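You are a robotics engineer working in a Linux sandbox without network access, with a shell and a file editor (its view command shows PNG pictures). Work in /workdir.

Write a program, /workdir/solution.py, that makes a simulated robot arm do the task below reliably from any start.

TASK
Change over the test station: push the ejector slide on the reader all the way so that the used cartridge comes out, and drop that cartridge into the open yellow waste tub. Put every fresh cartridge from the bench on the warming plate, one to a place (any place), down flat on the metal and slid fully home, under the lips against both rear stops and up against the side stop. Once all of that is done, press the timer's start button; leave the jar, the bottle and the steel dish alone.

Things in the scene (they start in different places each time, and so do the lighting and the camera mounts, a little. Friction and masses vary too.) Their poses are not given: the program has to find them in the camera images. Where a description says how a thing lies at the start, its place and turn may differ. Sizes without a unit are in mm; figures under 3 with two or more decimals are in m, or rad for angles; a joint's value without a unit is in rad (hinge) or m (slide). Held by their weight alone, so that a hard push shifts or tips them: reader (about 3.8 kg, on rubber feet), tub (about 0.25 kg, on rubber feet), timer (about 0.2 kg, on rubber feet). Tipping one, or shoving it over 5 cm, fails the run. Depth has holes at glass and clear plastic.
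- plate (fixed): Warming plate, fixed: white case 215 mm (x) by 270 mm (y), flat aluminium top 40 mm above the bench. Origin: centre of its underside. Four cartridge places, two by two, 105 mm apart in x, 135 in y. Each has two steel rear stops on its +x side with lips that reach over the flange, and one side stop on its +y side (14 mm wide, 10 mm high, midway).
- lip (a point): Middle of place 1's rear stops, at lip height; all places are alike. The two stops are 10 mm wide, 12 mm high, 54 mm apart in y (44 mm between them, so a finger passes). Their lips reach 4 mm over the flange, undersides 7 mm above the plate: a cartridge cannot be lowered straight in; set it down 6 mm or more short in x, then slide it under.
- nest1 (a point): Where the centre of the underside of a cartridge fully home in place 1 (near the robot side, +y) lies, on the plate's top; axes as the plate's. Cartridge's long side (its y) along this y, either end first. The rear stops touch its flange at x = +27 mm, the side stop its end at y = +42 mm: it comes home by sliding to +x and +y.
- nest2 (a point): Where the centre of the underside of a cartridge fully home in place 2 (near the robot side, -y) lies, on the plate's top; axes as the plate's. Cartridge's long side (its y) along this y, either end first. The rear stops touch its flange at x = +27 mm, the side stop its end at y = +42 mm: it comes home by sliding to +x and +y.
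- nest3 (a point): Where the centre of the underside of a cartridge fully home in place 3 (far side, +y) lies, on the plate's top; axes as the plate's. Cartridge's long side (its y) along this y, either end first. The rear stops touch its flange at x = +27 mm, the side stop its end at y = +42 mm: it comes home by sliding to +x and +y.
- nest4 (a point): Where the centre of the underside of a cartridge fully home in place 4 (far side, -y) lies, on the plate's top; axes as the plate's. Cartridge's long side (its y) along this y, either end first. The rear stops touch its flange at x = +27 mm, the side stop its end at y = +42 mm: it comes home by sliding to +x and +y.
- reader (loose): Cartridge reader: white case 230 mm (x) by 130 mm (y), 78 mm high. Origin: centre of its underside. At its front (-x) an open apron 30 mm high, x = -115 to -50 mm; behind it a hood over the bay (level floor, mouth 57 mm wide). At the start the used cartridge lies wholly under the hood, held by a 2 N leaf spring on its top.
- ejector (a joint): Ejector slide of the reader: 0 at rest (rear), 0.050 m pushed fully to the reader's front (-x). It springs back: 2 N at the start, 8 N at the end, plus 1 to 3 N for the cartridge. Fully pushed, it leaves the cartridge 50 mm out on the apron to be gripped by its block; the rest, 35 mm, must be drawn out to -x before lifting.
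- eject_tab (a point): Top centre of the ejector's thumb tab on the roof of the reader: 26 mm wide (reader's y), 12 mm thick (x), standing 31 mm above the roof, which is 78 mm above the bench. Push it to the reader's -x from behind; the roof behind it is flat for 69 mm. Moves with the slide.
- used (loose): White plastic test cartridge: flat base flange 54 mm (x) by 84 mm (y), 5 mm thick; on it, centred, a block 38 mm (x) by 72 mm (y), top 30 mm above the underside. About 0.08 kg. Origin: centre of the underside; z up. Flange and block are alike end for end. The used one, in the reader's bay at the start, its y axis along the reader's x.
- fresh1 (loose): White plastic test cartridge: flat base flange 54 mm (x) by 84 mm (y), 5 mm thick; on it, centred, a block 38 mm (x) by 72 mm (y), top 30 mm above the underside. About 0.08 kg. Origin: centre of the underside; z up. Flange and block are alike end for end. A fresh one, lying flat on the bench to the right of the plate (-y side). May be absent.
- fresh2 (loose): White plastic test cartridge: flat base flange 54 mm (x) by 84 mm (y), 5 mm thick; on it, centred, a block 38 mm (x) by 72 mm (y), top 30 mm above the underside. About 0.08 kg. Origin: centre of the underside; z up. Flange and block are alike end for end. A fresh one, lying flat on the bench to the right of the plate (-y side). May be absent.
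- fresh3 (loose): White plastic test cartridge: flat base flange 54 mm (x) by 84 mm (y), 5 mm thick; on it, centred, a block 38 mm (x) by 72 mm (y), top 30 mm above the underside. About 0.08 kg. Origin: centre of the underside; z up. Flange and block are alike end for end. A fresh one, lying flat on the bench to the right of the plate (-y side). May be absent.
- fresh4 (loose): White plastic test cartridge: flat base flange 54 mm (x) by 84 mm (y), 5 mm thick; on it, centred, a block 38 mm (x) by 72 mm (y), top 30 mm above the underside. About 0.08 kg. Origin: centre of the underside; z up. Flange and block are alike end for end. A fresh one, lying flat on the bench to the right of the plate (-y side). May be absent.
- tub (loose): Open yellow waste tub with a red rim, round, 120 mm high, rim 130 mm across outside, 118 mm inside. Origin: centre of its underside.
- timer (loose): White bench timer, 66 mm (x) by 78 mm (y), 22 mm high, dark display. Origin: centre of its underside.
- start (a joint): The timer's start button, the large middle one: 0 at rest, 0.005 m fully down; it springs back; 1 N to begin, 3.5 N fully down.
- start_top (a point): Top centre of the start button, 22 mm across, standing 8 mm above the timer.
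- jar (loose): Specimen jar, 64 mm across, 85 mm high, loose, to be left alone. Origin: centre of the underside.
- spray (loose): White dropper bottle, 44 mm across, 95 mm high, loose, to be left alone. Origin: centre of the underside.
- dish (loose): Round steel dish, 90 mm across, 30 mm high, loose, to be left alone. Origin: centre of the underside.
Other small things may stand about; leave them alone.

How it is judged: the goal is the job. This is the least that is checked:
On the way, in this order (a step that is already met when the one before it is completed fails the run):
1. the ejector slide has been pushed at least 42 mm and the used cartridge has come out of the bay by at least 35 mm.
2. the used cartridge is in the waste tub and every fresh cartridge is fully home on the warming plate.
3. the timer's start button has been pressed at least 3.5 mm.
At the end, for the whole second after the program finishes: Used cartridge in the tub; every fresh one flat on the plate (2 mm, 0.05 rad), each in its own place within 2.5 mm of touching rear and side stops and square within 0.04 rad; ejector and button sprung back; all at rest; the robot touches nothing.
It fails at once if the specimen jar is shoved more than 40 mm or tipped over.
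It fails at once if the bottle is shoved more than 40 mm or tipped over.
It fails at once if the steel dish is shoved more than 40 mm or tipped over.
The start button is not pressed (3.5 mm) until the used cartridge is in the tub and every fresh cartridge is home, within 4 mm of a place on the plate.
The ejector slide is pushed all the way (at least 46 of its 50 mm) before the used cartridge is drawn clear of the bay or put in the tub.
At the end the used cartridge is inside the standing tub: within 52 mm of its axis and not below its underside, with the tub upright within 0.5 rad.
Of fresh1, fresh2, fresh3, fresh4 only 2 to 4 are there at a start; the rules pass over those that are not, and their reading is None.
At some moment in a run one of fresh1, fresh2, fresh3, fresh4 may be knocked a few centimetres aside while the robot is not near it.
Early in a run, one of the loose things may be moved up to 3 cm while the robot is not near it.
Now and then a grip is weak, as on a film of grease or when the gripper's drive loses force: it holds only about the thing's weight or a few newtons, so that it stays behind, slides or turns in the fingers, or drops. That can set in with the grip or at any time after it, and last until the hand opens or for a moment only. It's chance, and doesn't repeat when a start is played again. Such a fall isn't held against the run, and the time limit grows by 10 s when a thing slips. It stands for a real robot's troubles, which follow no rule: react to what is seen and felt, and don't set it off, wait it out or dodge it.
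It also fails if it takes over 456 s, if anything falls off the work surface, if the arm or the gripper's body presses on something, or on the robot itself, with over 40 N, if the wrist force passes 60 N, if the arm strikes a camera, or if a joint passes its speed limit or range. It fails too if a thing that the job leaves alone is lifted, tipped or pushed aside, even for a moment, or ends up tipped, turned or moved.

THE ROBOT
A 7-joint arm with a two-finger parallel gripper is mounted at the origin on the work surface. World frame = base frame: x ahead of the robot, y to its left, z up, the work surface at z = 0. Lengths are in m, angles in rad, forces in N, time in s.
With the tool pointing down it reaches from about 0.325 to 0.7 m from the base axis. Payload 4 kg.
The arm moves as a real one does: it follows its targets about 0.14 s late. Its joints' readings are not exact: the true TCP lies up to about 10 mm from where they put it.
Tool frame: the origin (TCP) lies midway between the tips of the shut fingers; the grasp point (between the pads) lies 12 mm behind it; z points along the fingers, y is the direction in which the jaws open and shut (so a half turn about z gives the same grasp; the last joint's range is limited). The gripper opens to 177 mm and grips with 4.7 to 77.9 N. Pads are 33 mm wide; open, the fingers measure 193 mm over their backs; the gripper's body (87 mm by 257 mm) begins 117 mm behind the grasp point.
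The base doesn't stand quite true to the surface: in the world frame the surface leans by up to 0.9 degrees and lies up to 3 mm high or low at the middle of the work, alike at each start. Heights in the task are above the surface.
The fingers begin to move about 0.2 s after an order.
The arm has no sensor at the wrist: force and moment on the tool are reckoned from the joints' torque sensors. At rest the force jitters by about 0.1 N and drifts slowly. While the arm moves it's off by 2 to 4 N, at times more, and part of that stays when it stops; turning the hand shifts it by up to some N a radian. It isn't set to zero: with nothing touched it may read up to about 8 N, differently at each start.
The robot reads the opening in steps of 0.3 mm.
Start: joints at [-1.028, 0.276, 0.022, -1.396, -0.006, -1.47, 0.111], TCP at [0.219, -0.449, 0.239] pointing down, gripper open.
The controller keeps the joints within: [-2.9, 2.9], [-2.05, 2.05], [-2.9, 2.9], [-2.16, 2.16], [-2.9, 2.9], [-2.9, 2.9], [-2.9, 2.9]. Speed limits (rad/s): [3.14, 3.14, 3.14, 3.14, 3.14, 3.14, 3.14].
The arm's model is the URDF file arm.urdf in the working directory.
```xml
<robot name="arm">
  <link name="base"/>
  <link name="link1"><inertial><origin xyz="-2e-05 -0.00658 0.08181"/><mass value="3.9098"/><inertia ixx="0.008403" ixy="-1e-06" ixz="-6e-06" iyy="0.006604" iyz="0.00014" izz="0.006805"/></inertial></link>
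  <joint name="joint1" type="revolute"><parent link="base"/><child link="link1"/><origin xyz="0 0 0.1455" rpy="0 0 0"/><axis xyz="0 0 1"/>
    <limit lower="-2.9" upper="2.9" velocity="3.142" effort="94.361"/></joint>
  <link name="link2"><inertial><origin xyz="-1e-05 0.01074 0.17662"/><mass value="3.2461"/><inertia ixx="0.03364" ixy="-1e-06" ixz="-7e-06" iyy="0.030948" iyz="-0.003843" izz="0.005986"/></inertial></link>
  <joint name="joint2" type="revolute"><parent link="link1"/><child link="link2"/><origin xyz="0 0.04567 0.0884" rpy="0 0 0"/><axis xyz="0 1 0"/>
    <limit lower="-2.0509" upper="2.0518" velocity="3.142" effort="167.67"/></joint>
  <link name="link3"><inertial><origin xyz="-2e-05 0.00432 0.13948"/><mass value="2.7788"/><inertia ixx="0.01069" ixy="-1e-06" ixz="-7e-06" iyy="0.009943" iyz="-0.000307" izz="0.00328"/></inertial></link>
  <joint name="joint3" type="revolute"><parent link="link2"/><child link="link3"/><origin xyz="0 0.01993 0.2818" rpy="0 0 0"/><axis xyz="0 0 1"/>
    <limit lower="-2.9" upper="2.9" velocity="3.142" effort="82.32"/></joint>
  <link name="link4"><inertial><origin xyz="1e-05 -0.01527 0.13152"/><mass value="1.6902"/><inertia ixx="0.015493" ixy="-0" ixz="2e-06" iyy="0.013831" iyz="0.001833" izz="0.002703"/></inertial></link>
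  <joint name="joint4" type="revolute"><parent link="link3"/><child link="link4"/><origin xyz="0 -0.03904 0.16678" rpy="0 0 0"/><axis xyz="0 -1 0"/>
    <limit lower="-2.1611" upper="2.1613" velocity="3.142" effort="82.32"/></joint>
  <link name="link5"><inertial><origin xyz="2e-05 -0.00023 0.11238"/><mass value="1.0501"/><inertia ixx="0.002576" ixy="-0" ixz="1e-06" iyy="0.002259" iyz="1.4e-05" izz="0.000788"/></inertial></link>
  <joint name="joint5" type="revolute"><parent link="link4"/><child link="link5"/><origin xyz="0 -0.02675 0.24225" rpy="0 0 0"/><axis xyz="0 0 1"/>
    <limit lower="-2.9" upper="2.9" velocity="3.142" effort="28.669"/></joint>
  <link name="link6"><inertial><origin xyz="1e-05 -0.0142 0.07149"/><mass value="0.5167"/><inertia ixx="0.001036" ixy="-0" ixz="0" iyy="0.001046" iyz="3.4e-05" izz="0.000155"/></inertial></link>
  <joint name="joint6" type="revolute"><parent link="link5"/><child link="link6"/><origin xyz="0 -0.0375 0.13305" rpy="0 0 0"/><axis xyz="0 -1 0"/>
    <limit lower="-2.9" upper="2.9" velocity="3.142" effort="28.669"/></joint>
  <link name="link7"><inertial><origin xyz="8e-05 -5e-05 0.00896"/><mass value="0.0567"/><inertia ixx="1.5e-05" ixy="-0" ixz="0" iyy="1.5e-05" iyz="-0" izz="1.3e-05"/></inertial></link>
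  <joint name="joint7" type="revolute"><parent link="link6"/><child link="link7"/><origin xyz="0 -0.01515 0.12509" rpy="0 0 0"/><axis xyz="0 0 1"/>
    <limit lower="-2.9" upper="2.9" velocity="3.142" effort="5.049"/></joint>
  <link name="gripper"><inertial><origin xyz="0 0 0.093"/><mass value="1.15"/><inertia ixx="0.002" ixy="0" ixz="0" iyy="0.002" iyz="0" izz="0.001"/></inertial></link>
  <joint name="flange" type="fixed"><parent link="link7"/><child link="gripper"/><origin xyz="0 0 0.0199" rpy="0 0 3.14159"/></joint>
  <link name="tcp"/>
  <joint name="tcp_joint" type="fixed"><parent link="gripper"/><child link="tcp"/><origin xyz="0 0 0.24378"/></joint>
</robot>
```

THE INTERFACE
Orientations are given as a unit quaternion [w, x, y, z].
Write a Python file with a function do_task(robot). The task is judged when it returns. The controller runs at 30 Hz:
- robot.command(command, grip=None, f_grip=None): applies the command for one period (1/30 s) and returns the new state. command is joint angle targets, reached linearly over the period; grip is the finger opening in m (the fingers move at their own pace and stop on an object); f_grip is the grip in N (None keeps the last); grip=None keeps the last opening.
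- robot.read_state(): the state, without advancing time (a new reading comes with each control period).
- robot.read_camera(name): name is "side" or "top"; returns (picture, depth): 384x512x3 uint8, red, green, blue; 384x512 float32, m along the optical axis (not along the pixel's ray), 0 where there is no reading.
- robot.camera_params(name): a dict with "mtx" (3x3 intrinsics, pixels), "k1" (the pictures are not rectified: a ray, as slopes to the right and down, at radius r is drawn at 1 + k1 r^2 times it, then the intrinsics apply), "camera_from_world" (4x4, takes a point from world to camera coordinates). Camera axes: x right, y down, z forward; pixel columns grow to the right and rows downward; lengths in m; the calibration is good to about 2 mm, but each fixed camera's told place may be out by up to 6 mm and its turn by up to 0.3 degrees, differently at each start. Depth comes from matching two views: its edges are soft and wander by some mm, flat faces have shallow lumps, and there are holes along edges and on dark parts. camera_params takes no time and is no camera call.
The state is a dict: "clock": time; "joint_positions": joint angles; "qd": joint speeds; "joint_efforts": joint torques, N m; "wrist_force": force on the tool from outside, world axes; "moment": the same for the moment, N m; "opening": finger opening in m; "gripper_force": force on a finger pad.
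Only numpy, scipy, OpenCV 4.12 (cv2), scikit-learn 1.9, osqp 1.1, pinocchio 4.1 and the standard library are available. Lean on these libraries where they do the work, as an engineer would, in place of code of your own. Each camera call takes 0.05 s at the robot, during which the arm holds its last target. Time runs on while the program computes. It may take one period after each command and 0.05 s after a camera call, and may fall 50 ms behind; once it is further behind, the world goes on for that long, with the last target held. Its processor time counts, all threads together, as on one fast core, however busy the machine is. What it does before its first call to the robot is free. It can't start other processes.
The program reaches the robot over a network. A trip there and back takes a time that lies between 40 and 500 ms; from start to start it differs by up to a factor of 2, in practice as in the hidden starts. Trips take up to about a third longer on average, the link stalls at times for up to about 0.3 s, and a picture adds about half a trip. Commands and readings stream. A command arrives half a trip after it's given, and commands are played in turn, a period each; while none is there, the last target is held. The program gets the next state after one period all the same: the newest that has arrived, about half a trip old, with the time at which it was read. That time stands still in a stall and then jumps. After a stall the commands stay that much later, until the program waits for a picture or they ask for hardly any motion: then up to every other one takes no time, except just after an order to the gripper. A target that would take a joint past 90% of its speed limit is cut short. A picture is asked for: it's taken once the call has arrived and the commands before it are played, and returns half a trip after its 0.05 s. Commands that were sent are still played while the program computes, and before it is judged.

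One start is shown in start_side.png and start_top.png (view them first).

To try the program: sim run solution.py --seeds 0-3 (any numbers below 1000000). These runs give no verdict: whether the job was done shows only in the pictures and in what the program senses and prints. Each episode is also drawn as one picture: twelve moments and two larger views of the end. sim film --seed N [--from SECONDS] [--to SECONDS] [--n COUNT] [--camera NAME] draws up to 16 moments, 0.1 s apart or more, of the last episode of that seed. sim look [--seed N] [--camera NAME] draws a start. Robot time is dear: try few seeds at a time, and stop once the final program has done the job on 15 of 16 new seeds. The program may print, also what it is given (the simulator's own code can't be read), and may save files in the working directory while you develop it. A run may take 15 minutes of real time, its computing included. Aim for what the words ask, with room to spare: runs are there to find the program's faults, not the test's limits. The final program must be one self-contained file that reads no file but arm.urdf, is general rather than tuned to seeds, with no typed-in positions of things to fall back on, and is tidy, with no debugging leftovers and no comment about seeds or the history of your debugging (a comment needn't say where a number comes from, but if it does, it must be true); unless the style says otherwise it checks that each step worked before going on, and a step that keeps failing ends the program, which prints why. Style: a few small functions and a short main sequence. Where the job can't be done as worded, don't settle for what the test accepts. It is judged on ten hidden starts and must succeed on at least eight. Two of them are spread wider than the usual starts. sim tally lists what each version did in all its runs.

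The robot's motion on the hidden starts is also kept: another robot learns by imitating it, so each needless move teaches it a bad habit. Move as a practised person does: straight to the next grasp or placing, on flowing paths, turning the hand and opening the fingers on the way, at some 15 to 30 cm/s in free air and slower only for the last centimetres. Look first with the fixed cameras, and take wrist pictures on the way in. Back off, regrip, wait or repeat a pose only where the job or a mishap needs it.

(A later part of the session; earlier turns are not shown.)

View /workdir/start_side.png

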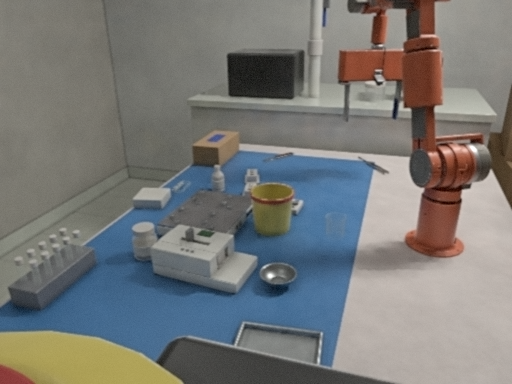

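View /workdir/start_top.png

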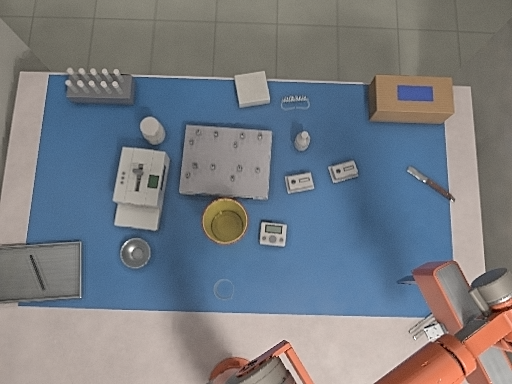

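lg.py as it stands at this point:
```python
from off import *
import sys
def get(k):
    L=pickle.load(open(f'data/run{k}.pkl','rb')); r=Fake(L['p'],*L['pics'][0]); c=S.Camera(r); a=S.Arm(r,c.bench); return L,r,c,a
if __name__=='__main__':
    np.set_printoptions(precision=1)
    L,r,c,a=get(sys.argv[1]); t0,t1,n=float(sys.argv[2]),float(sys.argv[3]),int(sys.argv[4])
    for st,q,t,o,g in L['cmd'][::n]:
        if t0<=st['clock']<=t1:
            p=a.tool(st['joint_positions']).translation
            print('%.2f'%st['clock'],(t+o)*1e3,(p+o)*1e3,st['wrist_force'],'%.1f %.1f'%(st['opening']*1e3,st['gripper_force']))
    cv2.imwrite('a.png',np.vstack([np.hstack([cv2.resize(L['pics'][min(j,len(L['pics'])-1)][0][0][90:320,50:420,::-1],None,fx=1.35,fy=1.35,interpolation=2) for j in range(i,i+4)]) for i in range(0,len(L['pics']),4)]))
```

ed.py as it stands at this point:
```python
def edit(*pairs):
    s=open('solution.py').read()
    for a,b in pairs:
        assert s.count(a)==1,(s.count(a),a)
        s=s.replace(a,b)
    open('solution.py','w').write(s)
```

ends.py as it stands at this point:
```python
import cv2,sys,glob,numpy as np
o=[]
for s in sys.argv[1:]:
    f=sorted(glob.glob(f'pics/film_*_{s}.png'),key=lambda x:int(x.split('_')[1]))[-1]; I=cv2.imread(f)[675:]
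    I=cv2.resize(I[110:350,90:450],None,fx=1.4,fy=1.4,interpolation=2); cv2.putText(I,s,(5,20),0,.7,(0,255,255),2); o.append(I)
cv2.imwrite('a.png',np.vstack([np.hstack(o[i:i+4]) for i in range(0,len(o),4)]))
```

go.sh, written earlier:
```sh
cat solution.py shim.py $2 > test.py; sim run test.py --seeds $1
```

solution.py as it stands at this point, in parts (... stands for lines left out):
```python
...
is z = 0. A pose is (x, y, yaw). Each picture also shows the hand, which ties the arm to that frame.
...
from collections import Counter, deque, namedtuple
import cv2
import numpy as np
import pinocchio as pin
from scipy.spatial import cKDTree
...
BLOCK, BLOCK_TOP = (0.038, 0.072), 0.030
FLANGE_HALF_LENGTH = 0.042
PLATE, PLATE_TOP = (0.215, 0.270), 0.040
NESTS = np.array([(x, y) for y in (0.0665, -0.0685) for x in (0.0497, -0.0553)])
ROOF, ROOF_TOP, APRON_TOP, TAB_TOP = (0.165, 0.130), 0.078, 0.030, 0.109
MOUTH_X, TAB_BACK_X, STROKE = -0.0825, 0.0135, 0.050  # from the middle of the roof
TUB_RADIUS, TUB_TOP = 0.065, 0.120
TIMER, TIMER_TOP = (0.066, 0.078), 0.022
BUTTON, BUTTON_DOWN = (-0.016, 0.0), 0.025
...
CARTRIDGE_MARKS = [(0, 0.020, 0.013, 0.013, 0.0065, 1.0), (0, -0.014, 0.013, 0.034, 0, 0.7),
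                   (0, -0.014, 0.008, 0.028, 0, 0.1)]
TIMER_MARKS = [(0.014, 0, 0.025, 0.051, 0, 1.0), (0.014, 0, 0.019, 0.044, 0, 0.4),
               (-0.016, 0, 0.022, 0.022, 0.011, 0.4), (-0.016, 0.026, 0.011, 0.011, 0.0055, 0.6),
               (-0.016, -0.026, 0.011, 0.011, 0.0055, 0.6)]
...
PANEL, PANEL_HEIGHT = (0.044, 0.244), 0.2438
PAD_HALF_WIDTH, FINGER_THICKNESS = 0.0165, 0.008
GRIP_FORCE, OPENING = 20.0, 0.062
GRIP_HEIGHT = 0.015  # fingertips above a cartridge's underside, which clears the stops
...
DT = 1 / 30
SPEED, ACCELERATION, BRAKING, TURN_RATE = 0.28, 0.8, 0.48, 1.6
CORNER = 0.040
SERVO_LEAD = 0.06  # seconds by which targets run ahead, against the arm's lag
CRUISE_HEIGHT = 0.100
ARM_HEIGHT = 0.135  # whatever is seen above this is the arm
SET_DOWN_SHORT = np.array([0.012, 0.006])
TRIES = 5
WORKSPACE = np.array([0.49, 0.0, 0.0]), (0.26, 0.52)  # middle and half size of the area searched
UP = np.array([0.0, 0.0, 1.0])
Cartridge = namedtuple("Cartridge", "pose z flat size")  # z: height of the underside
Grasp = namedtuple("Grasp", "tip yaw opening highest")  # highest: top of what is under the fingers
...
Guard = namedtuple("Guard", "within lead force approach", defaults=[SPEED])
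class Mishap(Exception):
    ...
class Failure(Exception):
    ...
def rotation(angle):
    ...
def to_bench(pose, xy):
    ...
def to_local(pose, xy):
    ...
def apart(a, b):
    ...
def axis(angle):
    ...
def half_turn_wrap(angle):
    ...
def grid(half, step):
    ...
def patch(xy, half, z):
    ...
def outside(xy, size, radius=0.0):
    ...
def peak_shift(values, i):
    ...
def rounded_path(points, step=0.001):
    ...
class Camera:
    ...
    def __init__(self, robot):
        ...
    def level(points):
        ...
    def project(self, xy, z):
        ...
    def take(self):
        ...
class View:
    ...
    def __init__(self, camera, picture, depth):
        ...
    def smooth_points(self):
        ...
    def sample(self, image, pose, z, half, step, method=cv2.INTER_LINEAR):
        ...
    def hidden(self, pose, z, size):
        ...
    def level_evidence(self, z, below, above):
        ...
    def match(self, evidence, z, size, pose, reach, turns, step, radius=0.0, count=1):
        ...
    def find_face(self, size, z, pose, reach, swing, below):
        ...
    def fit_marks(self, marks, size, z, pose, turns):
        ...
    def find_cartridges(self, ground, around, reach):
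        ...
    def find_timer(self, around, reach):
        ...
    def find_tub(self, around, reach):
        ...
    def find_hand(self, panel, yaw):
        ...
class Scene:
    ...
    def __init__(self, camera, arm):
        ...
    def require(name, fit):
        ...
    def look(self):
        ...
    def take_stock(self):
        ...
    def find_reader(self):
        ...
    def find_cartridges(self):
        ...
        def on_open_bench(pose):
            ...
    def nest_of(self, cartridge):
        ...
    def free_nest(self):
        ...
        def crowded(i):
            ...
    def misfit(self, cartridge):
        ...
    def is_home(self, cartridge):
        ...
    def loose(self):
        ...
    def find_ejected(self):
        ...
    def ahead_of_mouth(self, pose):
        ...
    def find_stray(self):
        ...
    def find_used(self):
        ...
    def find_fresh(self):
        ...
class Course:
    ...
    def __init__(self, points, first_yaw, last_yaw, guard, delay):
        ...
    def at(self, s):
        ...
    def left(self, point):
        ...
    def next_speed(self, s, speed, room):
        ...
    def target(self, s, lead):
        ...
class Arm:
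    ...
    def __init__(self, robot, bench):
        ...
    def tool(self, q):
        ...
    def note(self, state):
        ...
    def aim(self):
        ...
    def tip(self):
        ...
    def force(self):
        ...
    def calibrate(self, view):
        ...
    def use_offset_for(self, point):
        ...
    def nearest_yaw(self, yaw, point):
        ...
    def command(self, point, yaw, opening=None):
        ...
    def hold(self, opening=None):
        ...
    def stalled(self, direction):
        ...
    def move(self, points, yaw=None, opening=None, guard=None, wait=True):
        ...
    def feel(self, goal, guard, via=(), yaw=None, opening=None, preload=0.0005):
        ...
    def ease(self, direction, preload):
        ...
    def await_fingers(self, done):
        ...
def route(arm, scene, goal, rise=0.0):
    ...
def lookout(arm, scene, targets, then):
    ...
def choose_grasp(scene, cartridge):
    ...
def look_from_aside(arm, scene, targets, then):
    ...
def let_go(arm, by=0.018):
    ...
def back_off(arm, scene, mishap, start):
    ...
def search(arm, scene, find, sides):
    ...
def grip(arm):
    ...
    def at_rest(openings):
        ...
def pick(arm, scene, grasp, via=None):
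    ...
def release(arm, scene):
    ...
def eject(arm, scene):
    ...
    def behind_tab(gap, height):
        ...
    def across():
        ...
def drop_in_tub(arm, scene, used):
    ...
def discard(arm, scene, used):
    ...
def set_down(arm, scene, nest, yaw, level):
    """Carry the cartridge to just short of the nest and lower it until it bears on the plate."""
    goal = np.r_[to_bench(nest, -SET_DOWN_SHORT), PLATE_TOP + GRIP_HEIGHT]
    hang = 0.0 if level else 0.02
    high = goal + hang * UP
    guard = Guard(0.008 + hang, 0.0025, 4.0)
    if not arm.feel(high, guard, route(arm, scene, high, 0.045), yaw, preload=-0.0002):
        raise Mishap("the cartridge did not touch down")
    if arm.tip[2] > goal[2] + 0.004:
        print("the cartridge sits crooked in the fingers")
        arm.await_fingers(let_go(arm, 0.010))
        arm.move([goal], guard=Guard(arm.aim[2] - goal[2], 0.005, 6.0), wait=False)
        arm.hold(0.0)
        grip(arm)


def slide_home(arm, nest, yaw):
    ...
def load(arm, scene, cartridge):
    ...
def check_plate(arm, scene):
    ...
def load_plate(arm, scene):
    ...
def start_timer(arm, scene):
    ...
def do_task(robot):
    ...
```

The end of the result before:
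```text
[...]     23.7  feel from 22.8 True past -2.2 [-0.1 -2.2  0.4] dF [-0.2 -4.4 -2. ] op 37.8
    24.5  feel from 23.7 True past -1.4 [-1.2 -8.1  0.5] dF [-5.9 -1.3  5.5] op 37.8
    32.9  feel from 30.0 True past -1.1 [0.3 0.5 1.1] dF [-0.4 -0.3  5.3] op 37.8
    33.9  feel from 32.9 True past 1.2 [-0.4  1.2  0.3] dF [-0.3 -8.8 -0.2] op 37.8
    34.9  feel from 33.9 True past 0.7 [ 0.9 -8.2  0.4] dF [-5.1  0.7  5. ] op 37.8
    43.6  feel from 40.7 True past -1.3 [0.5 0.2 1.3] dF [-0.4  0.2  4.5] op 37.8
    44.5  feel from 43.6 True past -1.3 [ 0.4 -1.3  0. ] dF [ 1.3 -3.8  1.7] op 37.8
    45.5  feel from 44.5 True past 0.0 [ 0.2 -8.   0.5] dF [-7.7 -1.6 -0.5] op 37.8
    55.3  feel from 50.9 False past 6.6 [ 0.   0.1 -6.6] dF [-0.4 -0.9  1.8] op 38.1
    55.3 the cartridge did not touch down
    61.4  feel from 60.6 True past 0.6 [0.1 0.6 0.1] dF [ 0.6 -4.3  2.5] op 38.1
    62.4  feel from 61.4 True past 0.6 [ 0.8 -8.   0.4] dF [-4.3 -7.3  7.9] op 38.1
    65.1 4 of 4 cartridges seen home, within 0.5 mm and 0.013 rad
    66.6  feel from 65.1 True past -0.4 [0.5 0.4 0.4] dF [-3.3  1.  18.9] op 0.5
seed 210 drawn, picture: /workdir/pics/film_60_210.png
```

```bash
cd /workdir && ls data | tail -30 | tr '\n' ' '; python lg.py 25 49.5 55.6 4
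```

```text
c6.pkl c7.pkl probe0.pkl probe1.pkl run0.pkl run1.pkl run10.pkl run11.pkl run12.pkl run13.pkl run14.pkl run15.pkl run16.pkl run17.pkl run18.pkl run19.pkl run2.pkl run20.pkl run21.pkl run22.pkl run23.pkl run24.pkl run25.pkl run3.pkl run4.pkl run5.pkl run6.pkl run7.pkl run8.pkl run9.pkl 49.58 [ 521.4 -396.4   20.2] [ 521.9 -396.1   25.5] [ 1.7 -2.2  0.5] 62.0 0.0
49.73 [ 521.4 -396.4   18.8] [ 521.5 -396.3   23.4] [ 2.4 -3.5  0.6] 62.0 0.0
49.88 [ 521.4 -396.4   17.1] [ 521.4 -396.4   21.9] [ 2.3 -1.6  0.5] 62.0 0.0
50.02 [ 521.4 -396.4   15.5] [ 521.4 -396.4   20.5] [ 2.3 -2.3  0. ] 62.0 0.0
50.67 [ 521.7 -401.1   15.4] [ 521.7 -401.1   15.5] [ 2.7 -2.2 -0.1] 61.2 0.0
50.80 [ 521.7 -401.1   15.4] [ 521.9 -400.9   15.4] [ 2.3 -1.9  0. ] 40.3 0.0
50.99 [ 517.3 -395.3   15.7] [ 517.5 -395.1   14.8] [ 2.4 -1.9  0.2] 38.1 19.9
51.12 [ 517.3 -395.3   28.1] [ 517.5 -395.1   14.8] [ 2.5 -1.9  0.2] 38.1 19.9
51.23 [ 517.3 -395.3   54.8] [ 517.5 -395.1   14.8] [ 2.6 -1.9  0.2] 38.1 19.9
51.36 [ 517.5 -391.1   81.7] [ 517.5 -395.1   14.8] [ 2.6 -1.9  0.2] 38.1 19.9
51.48 [ 518.1 -376.7   96. ] [ 514.9 -393.5   15.5] [ 1.6 -1.5 -1.5] 38.1 19.9
51.63 [ 519.1 -350.9  100. ] [ 514.8 -393.7   32.7] [ 3.2 -2.4 -2.6] 38.1 19.9
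51.78 [ 520.5 -314.2  100. ] [ 516.3 -395.1   65.4] [ 2.9 -2.1 -1. ] 38.1 19.9
51.92 [ 522.  -276.9  100. ] [ 514.8 -387.3   88.1] [ 2.5 -1.6 -1.5] 38.1 19.9
52.05 [ 523.4 -239.6  100. ] [ 518.  -368.7   98.4] [ 2.1 -3.9  0.3] 38.1 19.9
52.15 [ 524.9 -202.3  100. ] [ 518.9 -345.    99.8] [ 1.3 -3.7 -1.5] 38.1 19.9
52.28 [ 526.4 -165.   100. ] [ 521.2 -307.6  100.6] [ 1.3 -2.3 -0.6] 38.1 19.9
52.44 [ 527.8 -127.7  100. ] [ 523.8 -261.8  100.9] [ 2.1 -3.1 -0.5] 38.1 19.9
52.58 [529.3 -90.4 100. ] [ 525.5 -221.7  101. ] [ 2.  -1.8 -0.4] 38.1 19.9
52.68 [530.6 -56.4  99.9] [ 526.6 -193.7  101. ] [ 2.2 -2.8 -1.1] 38.1 19.9
52.83 [531.6 -32.6  92.8] [ 528.2 -151.7  101. ] [ 1.  -1.9 -2.5] 38.1 19.9
52.98 [532.  -22.   76.5] [ 529.7 -112.   101.1] [ 2.6 -3.4 -0.7] 38.1 19.9
53.10 [532.  -20.7  60.8] [531.  -77.3 101.1] [ 1.5 -2.9 -1.1] 38.1 19.9
53.21 [532.  -20.7  54.8] [532.1 -51.4 100. ] [ 2.1 -1.5 -1.1] 38.1 19.9
53.31 [532.  -20.7  53.8] [533.  -33.9  95.9] [ 1.5 -2.7 -0.1] 38.1 19.9
53.51 [532.  -20.7  52.9] [532.8 -20.4  71.6] [ 2.1 -1.7 -1.9] 38.1 19.9
53.65 [532.  -20.7  52.5] [532.1 -20.3  58.5] [ 2.5 -3.1 -1.7] 38.1 19.9
53.76 [532.  -20.7  52.5] [532.3 -20.5  56. ] [ 1.4 -2.4  4.2] 38.1 19.9
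53.92 [532.  -20.7  52.3] [532.3 -20.6  53.9] [ 2.3 -1.6  1.6] 37.8 18.9
54.02 [532.  -20.7  51.3] [532.3 -20.6  53.2] [ 2.8 -2.   1.9] 38.1 18.9
54.19 [532.  -20.7  50.4] [532.4 -20.6  52.7] [ 3.1 -2.1  1.6] 38.1 18.9
54.31 [532.  -20.7  50.1] [532.4 -20.6  52.4] [ 2.7 -2.2  1.9] 38.1 18.9
54.41 [532.  -20.7  49.4] [532.4 -20.6  51.7] [ 3.6 -2.   1.6] 38.1 18.9
54.58 [532.  -20.7  48.6] [532.4 -20.6  50.7] [ 3.2 -2.2  2. ] 38.1 18.9
54.58 [532.  -20.7  48.2] [532.4 -20.6  50.7] [ 3.2 -2.2  2. ] 38.1 18.9
54.84 [532.  -20.7  48.2] [532.3 -20.6  49.8] [ 3.5 -2.   2.7] 38.1 18.9
54.98 [532.  -20.7  47.3] [532.2 -20.6  49.5] [ 3.5 -2.   2.2] 38.1 18.9
55.12 [532.  -20.7  47. ] [532.2 -20.6  49.3] [ 3.  -2.4  2.2] 38.1 18.9
55.25 [532.  -20.7  47. ] [532.  -20.6  48.5] [ 2.  -2.6  2. ] 38.1 18.9
55.37 [532.  -20.7  47. ] [532.  -20.6  48. ] [ 2.1 -3.   2.1] 38.1 18.9
55.52 [532.  -20.7  47. ] [532.  -20.6  47.2] [ 2.2 -2.3  1.7] 38.1 18.9
```

```bash
cd /workdir && python - <<'E'
from ed import edit
edit(('''    if not arm.feel(high, guard, route(arm, scene, high, 0.045), yaw, preload=-0.0002):
        raise Mishap("the cartridge did not touch down")
    if arm.tip[2] > goal[2] + 0.004:
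        print("the cartridge sits crooked in the fingers")
        arm.await_fingers(let_go(arm, 0.010))
        arm.move([goal], guard=Guard(arm.aim[2] - goal[2], 0.005, 6.0), wait=False)
''','''    stopped = arm.feel(high, guard, route(arm, scene, high, 0.045), yaw, preload=-0.0002)
    if not stopped or arm.tip[2] > goal[2] + 0.004:
        print("the cartridge has", "turned" if stopped else "slid up", "in the fingers")
        arm.await_fingers(let_go(arm, 0.010))
        arm.move([goal], guard=Guard(arm.aim[2] - goal[2], 0.005, 6.0) if stopped else None, wait=False)
'''),
('''lower it until it bears on the plate."""''','''lower it until it bears on the plate.

    If it has moved in the fingers, the hand ends too high or too low, and grips it anew on the spot.
    """'''))
E
awk 'length>112' solution.py; sim run solution.py --seeds 300-303 | grep -v drawn
```

```text
seed 300: ran (58.37 s, 0.82 s of it while the program computed)
  peaks (forces smoothed over 0.04 s; joint_speed as a share of its limit): {'wrist_N': 27.9, 'joint_speed': 0.54}
  printed:
    the cartridge slipped from the fingers
    3 of 3 cartridges seen home, within 0.6 mm and 0.011 rad
    the station is changed over and the timer started
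seed 301: ran (64.09 s, 0.78 s of it while the program computed)
  peaks (forces smoothed over 0.04 s; joint_speed as a share of its limit): {'wrist_N': 20.18, 'joint_speed': 0.43}
  printed:
    4 of 4 cartridges seen home, within 0.3 mm and 0.005 rad
    the station is changed over and the timer started
seed 302: ran (62.55 s, 0.7 s of it while the program computed)
  peaks (forces smoothed over 0.04 s; joint_speed as a share of its limit): {'wrist_N': 24.73, 'joint_speed': 0.45}
  printed:
    4 of 4 cartridges seen home, within 0.7 mm and 0.016 rad
    the station is changed over and the timer started
seed 303: ran (88.12 s, 1.21 s of it while the program computed)
  peaks (forces smoothed over 0.04 s; joint_speed as a share of its limit): {'wrist_N': 19.03, 'joint_speed': 0.42}
  printed:
    the cartridge has slid up in the fingers
    4 of 4 cartridges seen home, within 1.1 mm and 0.014 rad
    the station is changed over and the timer started
4 run
```

```bash
cd /workdir && sim run solution.py --seeds 304-307 | grep -v drawn; python ends.py 300 301 302 303 304 305 306 307; sim film --seed 303 --from 14 --to 88 --n 16 --camera top
```

View /workdir/a.png

View /workdir/pics/part_4_303.png

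```text
seed 304: ran (48.13 s, 0.55 s of it while the program computed)
  peaks (forces smoothed over 0.04 s; joint_speed as a share of its limit): {'wrist_N': 16.35, 'joint_speed': 0.37}
  printed:
    3 of 3 cartridges seen home, within 0.4 mm and 0.012 rad
    the station is changed over and the timer started
seed 305: ran (56.42 s, 0.6 s of it while the program computed)
  peaks (forces smoothed over 0.04 s; joint_speed as a share of its limit): {'wrist_N': 15.13, 'joint_speed': 0.33}
  printed:
    the cartridge has slid up in the fingers
    3 of 3 cartridges seen home, within 0.8 mm and 0.007 rad
    the station is changed over and the timer started
seed 306: ran (48.37 s, 0.53 s of it while the program computed)
  peaks (forces smoothed over 0.04 s; joint_speed as a share of its limit): {'wrist_N': 17.35, 'joint_speed': 0.39}
  printed:
    3 of 3 cartridges seen home, within 0.3 mm and 0.008 rad
    the station is changed over and the timer started
seed 307: ran (57.17 s, 0.86 s of it while the program computed)
  peaks (forces smoothed over 0.04 s; joint_speed as a share of its limit): {'wrist_N': 19.06, 'joint_speed': 0.69}
  printed:
    4 of 4 cartridges seen home, within 1.1 mm and 0.009 rad
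    the station is changed over and the timer started
4 run
picture: /workdir/pics/part_4_303.png
```

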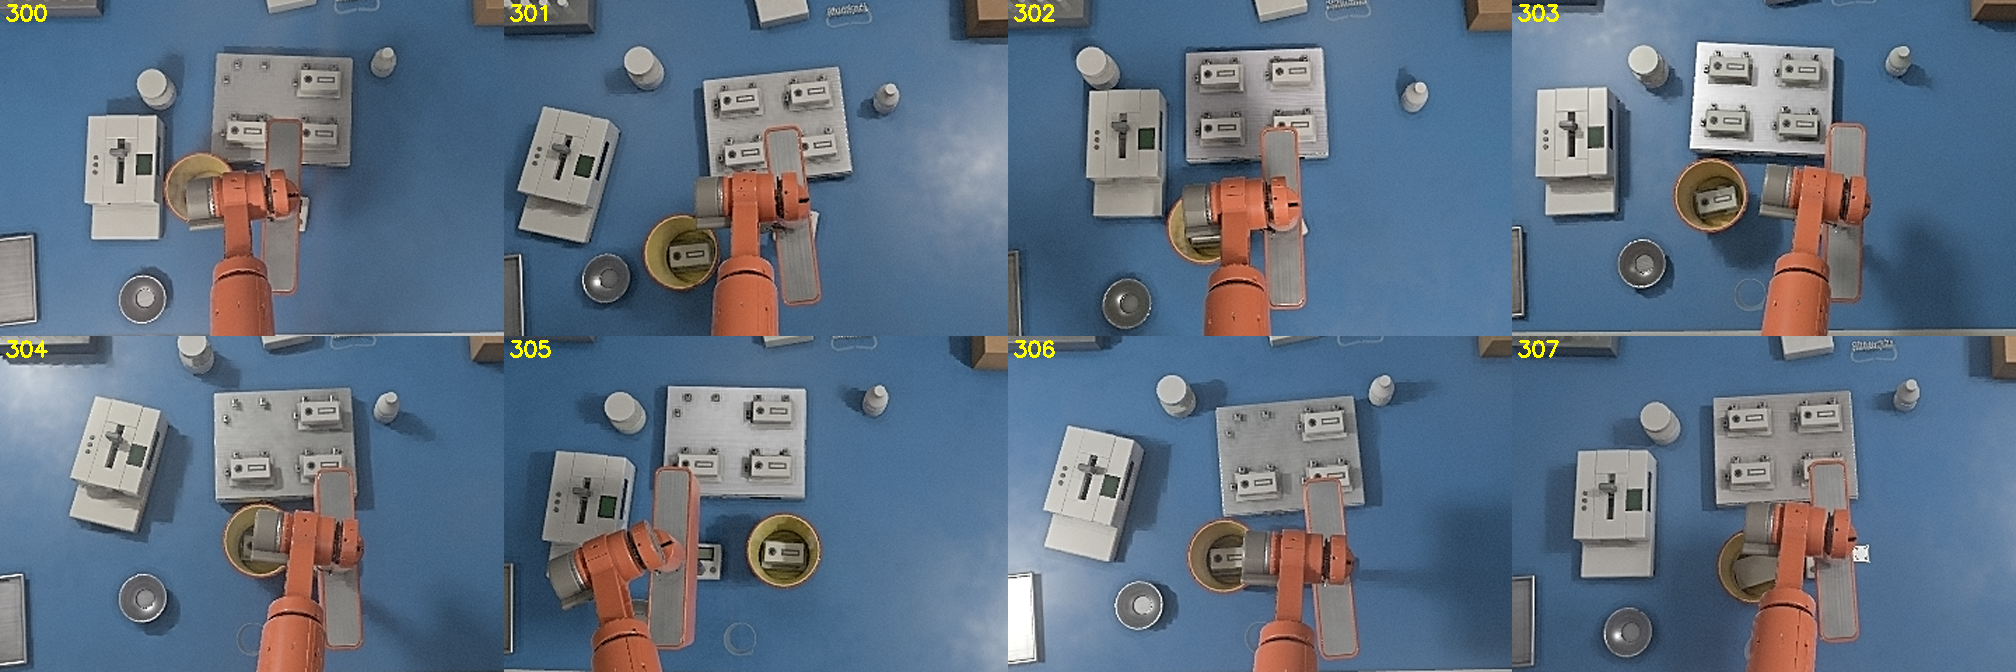

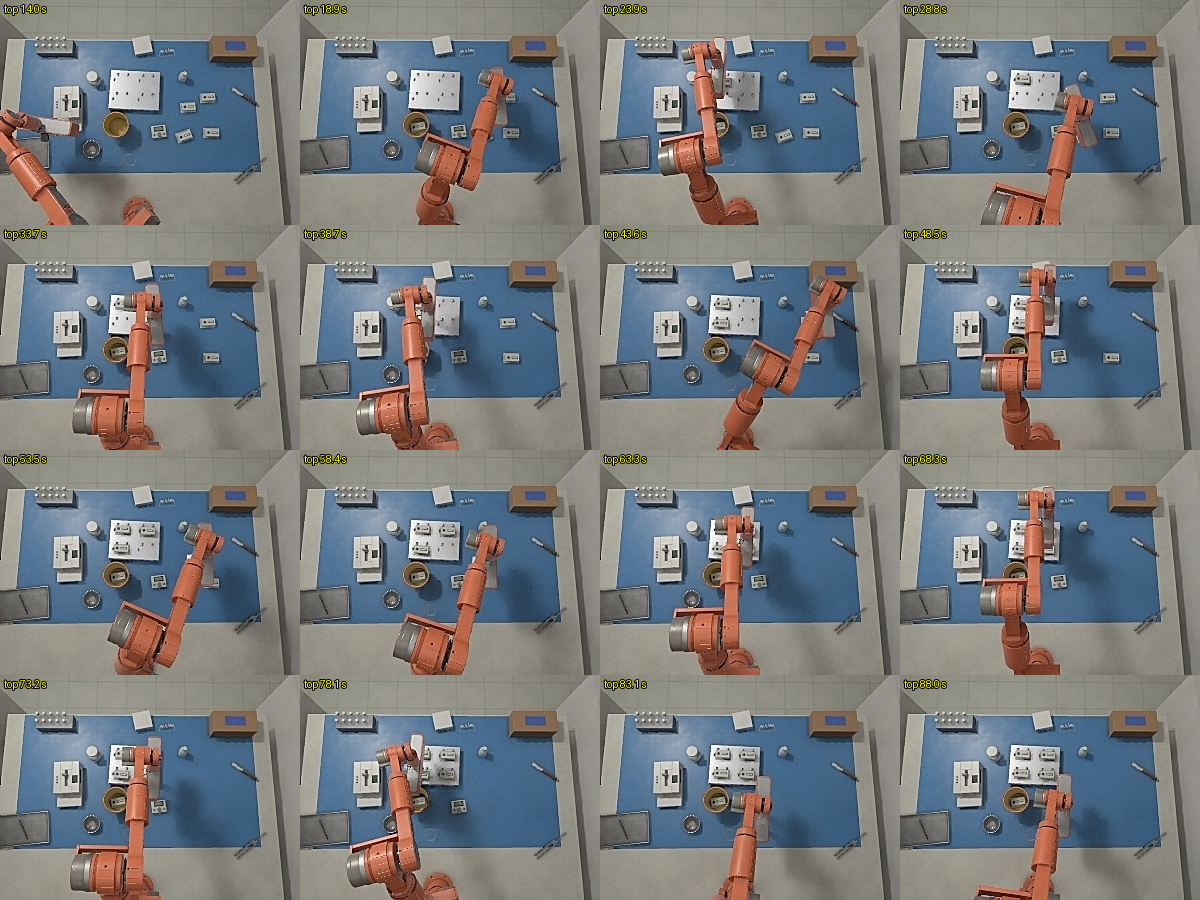

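```bash
cd /workdir && sh go.sh 303-303 vv.py
```

```text
seed 303: ran (75.46 s, 0.92 s of it while the program computed)
  peaks (forces smoothed over 0.04 s; joint_speed as a share of its limit): {'wrist_N': 21.13, 'joint_speed': 0.42}
  printed:
    0.6  look [ 233.3 -444.9  237.1] 0.28 [ 8.5  3.7 -1.6]
    0.6 n 4 plate [641.6  19.9 -49.4] reader [569.  365.5  44.9] tub [447.6 105.3   0. ] timer [ 418.8 -108.7  105.4]
    5.1  look [604.9 367.4 135.9] 0.36 [0.1 3.3 0.3]
    7.5  feel from 5.2 True past -0.6 [ 0.3 -1.3  2.8] dF [10.9  3.6  8.8] op 0.5
    8.8  look [562.4 364.6 112.8] 0.42 [-1.1  1.9 -4.2]
    8.8  ejected ('[-7.3 -1.7]', np.float64(0.0))
    12.2  look [462.8 359.7  45.4] 0.44 [ 0.1  1.7 -2.1]
    15.7  look [450.9 126.3 140.9] 0.42 [3.1 5.5 0.2]
    20.7  look [ 551.5 -266.7   15.6] 0.43 [ 4.1  6.7 -0.3]
    23.8  feel from 20.9 True past -1.0 [ 0.5 -0.2  1. ] dF [1.  1.  3.8] op 37.8
    24.9  feel from 23.8 True past 0.9 [-0.   0.9  0.3] dF [-2.9 -4.8  0.7] op 37.8
    26.0  feel from 24.9 True past 0.7 [ 0.3 -8.   0.4] dF [-4.3 -4.6  3.1] op 37.8
    26.7  look [697.9  88.4  55.8] 0.44 [2.3 1.2 2.1]
    31.7  look [ 395.8 -244.4   15.9] 0.44 [5.8 4.4 0.6]
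    31.8    {0} T [ 603.2 -379.2    0. ] N0[  0.   -1.1 -12.5]
    34.9  feel from 31.8 True past -2.3 [0.1 0.5 2.3] dF [-2.7  0.3  9.5] op 37.8
    35.7  feel from 34.9 True past -3.6 [-0.2 -3.6  0.2] dF [ 1.8 -2.8 -7.4] op 37.8
    36.8  feel from 35.7 True past 1.5 [ 1.  -8.2  0.4] dF [-5.6 -2.9  6.4] op 37.8
    37.6  look [592.9  89.6  55. ] 0.47 [ 3.2 -0.6  1. ]
    42.6  look [ 604.2 -384.2   14.2] 0.45 [ 5.2  1.  -1.1]
    42.6    {0, 1} T N0[-0.1 -0.8 -0.5] N1[ 0.3 -0.7  2.2]
    45.7  feel from 42.8 True past -1.7 [0.2 0.1 1.7] dF [-2.8  0.5  8.6] op 37.8
    46.5  feel from 45.7 True past -4.4 [ 0.1 -4.5 -0. ] dF [ 1.3 -3.2 -0. ] op 37.8
    47.6  feel from 46.5 True past 0.8 [ 0.4 -8.   0.4] dF [-5.5 -3.5 -4.1] op 37.8
    48.3  look [690.1 -47.6  55. ] 0.46 [2.2 3.9 2.5]
    53.4  look [ 412.  -386.8   14.3] 0.45 [ 6.8  6.7 -0.9]
    53.4    {0, 1, 2} T N0[-0.  -0.8 -0. ] N1[ 0.3 -0.7  3.3] N2[-0.2 -0.3  8. ]
    56.5  feel from 53.6 True past -2.1 [ 0.4 -0.1  2.1] dF [-0.3  0.2 10.3] op 37.8
    57.5  feel from 56.5 True past -1.1 [ 1.  -1.1 -0.1] dF [ 1.6 -4.5 -1.1] op 37.8
    58.6  feel from 57.5 True past 0.6 [ 0.2 -8.   0.3] dF [-5.9 -3.2 -4.4] op 37.8
    59.3  look [585.5 -41.8  55.5] 0.45 [2.5 1.9 1.7]
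    61.5  look [ 380.3 -111.5  100.3] 0.44 [6.5 1.9 0.6]
    61.5    {0, 1, 2, 3} T N1[ -6.1  -0.8 -38.7] N0[ -0.   -1.1 -10.8] N2[-0.3 -0.8 15.8] N3[  0.4   0.2 -12.8]
    65.6  look [583.2  90.2  53.9] 0.43 [ 2.3  3.4 -1.3]
    65.7    {0, 1, 2, 3} T N3[ 0.5  0.4 -3.7] N2[-0.2 -0.3  7.1]
    66.6  feel from 65.8 True past -0.2 [-0.2 -0.2  0.1] dF [ 0.8 -2.9  5.3] op 38.1
    67.6  feel from 66.6 True past 1.8 [ 1.4 -8.   0.3] dF [-7.1 -3.9  4.5] op 38.1
    68.2  look [592.4  93.1  52.4] 0.43 [2.7 4.8 0.1]
    68.2    {0, 1, 2, 3} T N3[0.3 0.4 7.6] N2[-0.2 -0.3  6.4]
    70.8  look [ 378.4 -107.7   99.7] 0.45 [ 7.5  5.4 -0.2]
    70.8    {0, 1, 2, 3} T N0[  0.   -1.1 -11.8] N3[  0.4   0.2 -12.3] N1[ 0.5 -0.6 -8.3] N2[-0.3 -0.8 15.3]
    70.8 4 of 4 cartridges seen home, within 1.1 mm and 0.015 rad
    72.5  feel from 70.8 True past 0.4 [ 2.1  0.  -0.4] dF [2.  2.  8.9] op 0.5
    73.8  look [ 401.4 -109.3   72.3] 0.47 [ 4.4  4.5 -3.2]
    73.9    {0, 1, 2, 3} T N1[ 0.5 -0.5 -8.2] N0[ -0.   -1.1 -10.9] N3[  0.4   0.1 -11.4] N2[-0.3 -0.8 14.2]
    73.9 the station is changed over and the timer started
    74.0 log 26
seed 303 drawn, picture: /workdir/pics/film_69_303.png
1 run
```

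```bash
cd /workdir && sim run solution.py --seeds 308-311 | grep -v drawn; sim run solution.py --seeds 312-315 | grep -v drawn; python ends.py 308 309 310 311 312 313 314 315; sim tally | tail -8
```

View /workdir/a.png

```text
seed 308: ran (64.71 s, 0.98 s of it while the program computed)
  peaks (forces smoothed over 0.04 s; joint_speed as a share of its limit): {'wrist_N': 19.29, 'joint_speed': 0.65}
  printed:
    the cartridge slipped from the fingers
    the cartridge has slid up in the fingers
    3 of 3 cartridges seen home, within 1.3 mm and 0.013 rad
    the station is changed over and the timer started
seed 309: ran (39.42 s, 0.52 s of it while the program computed)
  peaks (forces smoothed over 0.04 s; joint_speed as a share of its limit): {'wrist_N': 23.17, 'joint_speed': 0.34}
  printed:
    the cartridge has slid up in the fingers
    2 of 2 cartridges seen home, within 1.0 mm and 0.019 rad
    the station is changed over and the timer started
seed 310: ran (53.95 s, 0.69 s of it while the program computed)
  peaks (forces smoothed over 0.04 s; joint_speed as a share of its limit): {'wrist_N': 17.06, 'joint_speed': 0.63}
  printed:
    the cartridge slipped from the fingers
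    3 of 3 cartridges seen home, within 1.9 mm and 0.018 rad
    the station is changed over and the timer started
seed 311: ran (79.63 s, 0.94 s of it while the program computed)
  peaks (forces smoothed over 0.04 s; joint_speed as a share of its limit): {'wrist_N': 21.1, 'joint_speed': 0.34}
  printed:
    the cartridge has slid up in the fingers
    4 of 4 cartridges seen home, within 1.0 mm and 0.011 rad
    the station is changed over and the timer started
4 run
seed 312: ran (51.02 s, 0.57 s of it while the program computed)
  peaks (forces smoothed over 0.04 s; joint_speed as a share of its limit): {'wrist_N': 18.34, 'joint_speed': 0.32}
  printed:
    the cartridge slipped from the fingers
    2 of 2 cartridges seen home, within 1.1 mm and 0.018 rad
    the station is changed over and the timer started
seed 313: ran (59.09 s, 0.78 s of it while the program computed)
  peaks (forces smoothed over 0.04 s; joint_speed as a share of its limit): {'wrist_N': 28.07, 'joint_speed': 0.45}
  printed:
    the cartridge has turned in the fingers
    4 of 4 cartridges seen home, within 0.6 mm and 0.006 rad
    the station is changed over and the timer started
seed 314: ran (69.19 s, 1.1 s of it while the program computed)
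  peaks (forces smoothed over 0.04 s; joint_speed as a share of its limit): {'wrist_N': 27.27, 'joint_speed': 0.31}
  printed:
    the cartridge slipped from the fingers
    4 of 4 cartridges seen home, within 1.1 mm and 0.004 rad
    the station is changed over and the timer started
seed 315: ran (42.46 s, 0.64 s of it while the program computed)
  peaks (forces smoothed over 0.04 s; joint_speed as a share of its limit): {'wrist_N': 14.8, 'joint_speed': 0.68}
  printed:
    2 of 2 cartridges seen home, within 1.0 mm and 0.003 rad
    the station is changed over and the timer started
4 run
version 15, solution.py: 4 runs, on seeds 200-203; peak wrist force 54 N, highest fall 78 mm, largest shift of a thing to be left alone 0 mm
version 16, test.py: 1 runs, on seeds 200; peak wrist force 20 N, highest fall 73 mm, largest shift of a thing to be left alone 0 mm
version 17, solution.py: 4 runs, on seeds 204-207; peak wrist force 22 N, highest fall 73 mm, largest shift of a thing to be left alone 0 mm
version 18, solution.py: 8 runs, on seeds 208-215; peak wrist force 25 N, highest fall 84 mm, largest shift of a thing to be left alone 0 mm
version 19, test.py: 2 runs, on seeds 209,214; peak wrist force 25 N, highest fall 83 mm, largest shift of a thing to be left alone 0 mm
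version 20, test.py: 2 runs, on seeds 208,210; peak wrist force 22 N, highest fall 81 mm, largest shift of a thing to be left alone 0 mm
version 21, solution.py as it stands: 16 runs, on seeds 300-315; peak wrist force 28 N, highest fall 82 mm, largest shift of a thing to be left alone 0 mm
version 22, test.py: 1 runs, on seeds 303; peak wrist force 21 N, highest fall 76 mm, largest shift of a thing to be left alone 0 mm
```

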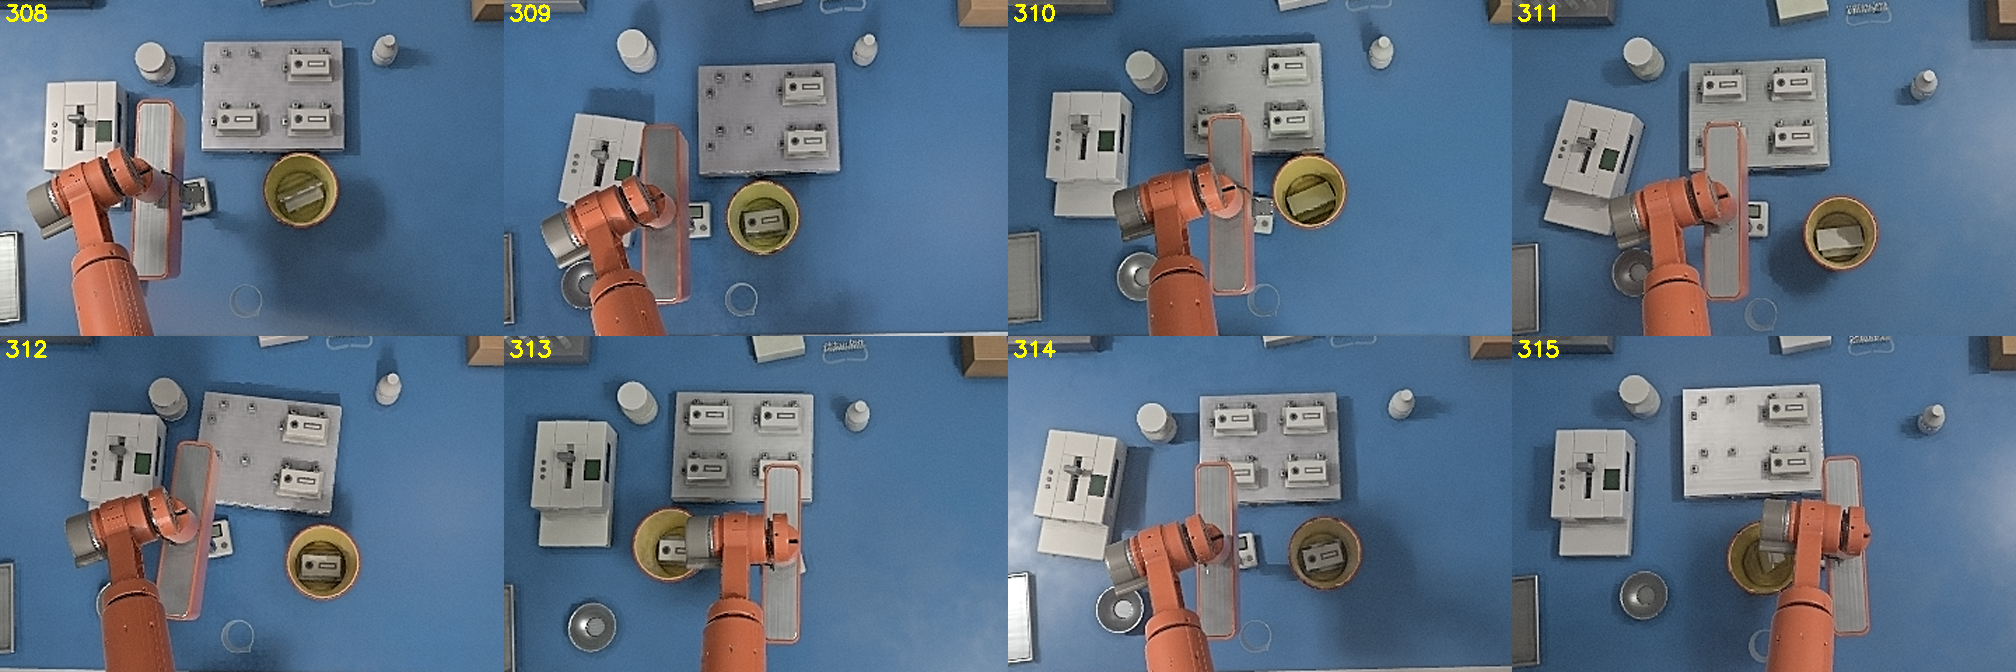

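```bash
cd /workdir && python - <<'E'
import ast,re
s=open('solution.py').read(); t=ast.parse(s)
names=[n.name for n in ast.walk(t) if isinstance(n,(ast.FunctionDef,ast.ClassDef))]+re.findall(r'\b[A-Z][A-Z_]{2,}\b',s)
print('used once:',sorted({n for n in names if len(re.findall(r'\b'+n+r'\b',s))<2}))
print(len(s.splitlines()),'lines', re.findall(r'seed|debug|open\(|pickle|TODO',s,re.I))
E
```

```text
used once: ['CC_STAT_AREA', 'INTER_LINEAR', 'LOCAL', 'MORPH_OPEN', 'MOTION_EUCLIDEAN', 'TERM_CRITERIA_COUNT', 'TM_CCOEFF_NORMED', 'TM_CCORR', 'do_task']
1017 lines []
```

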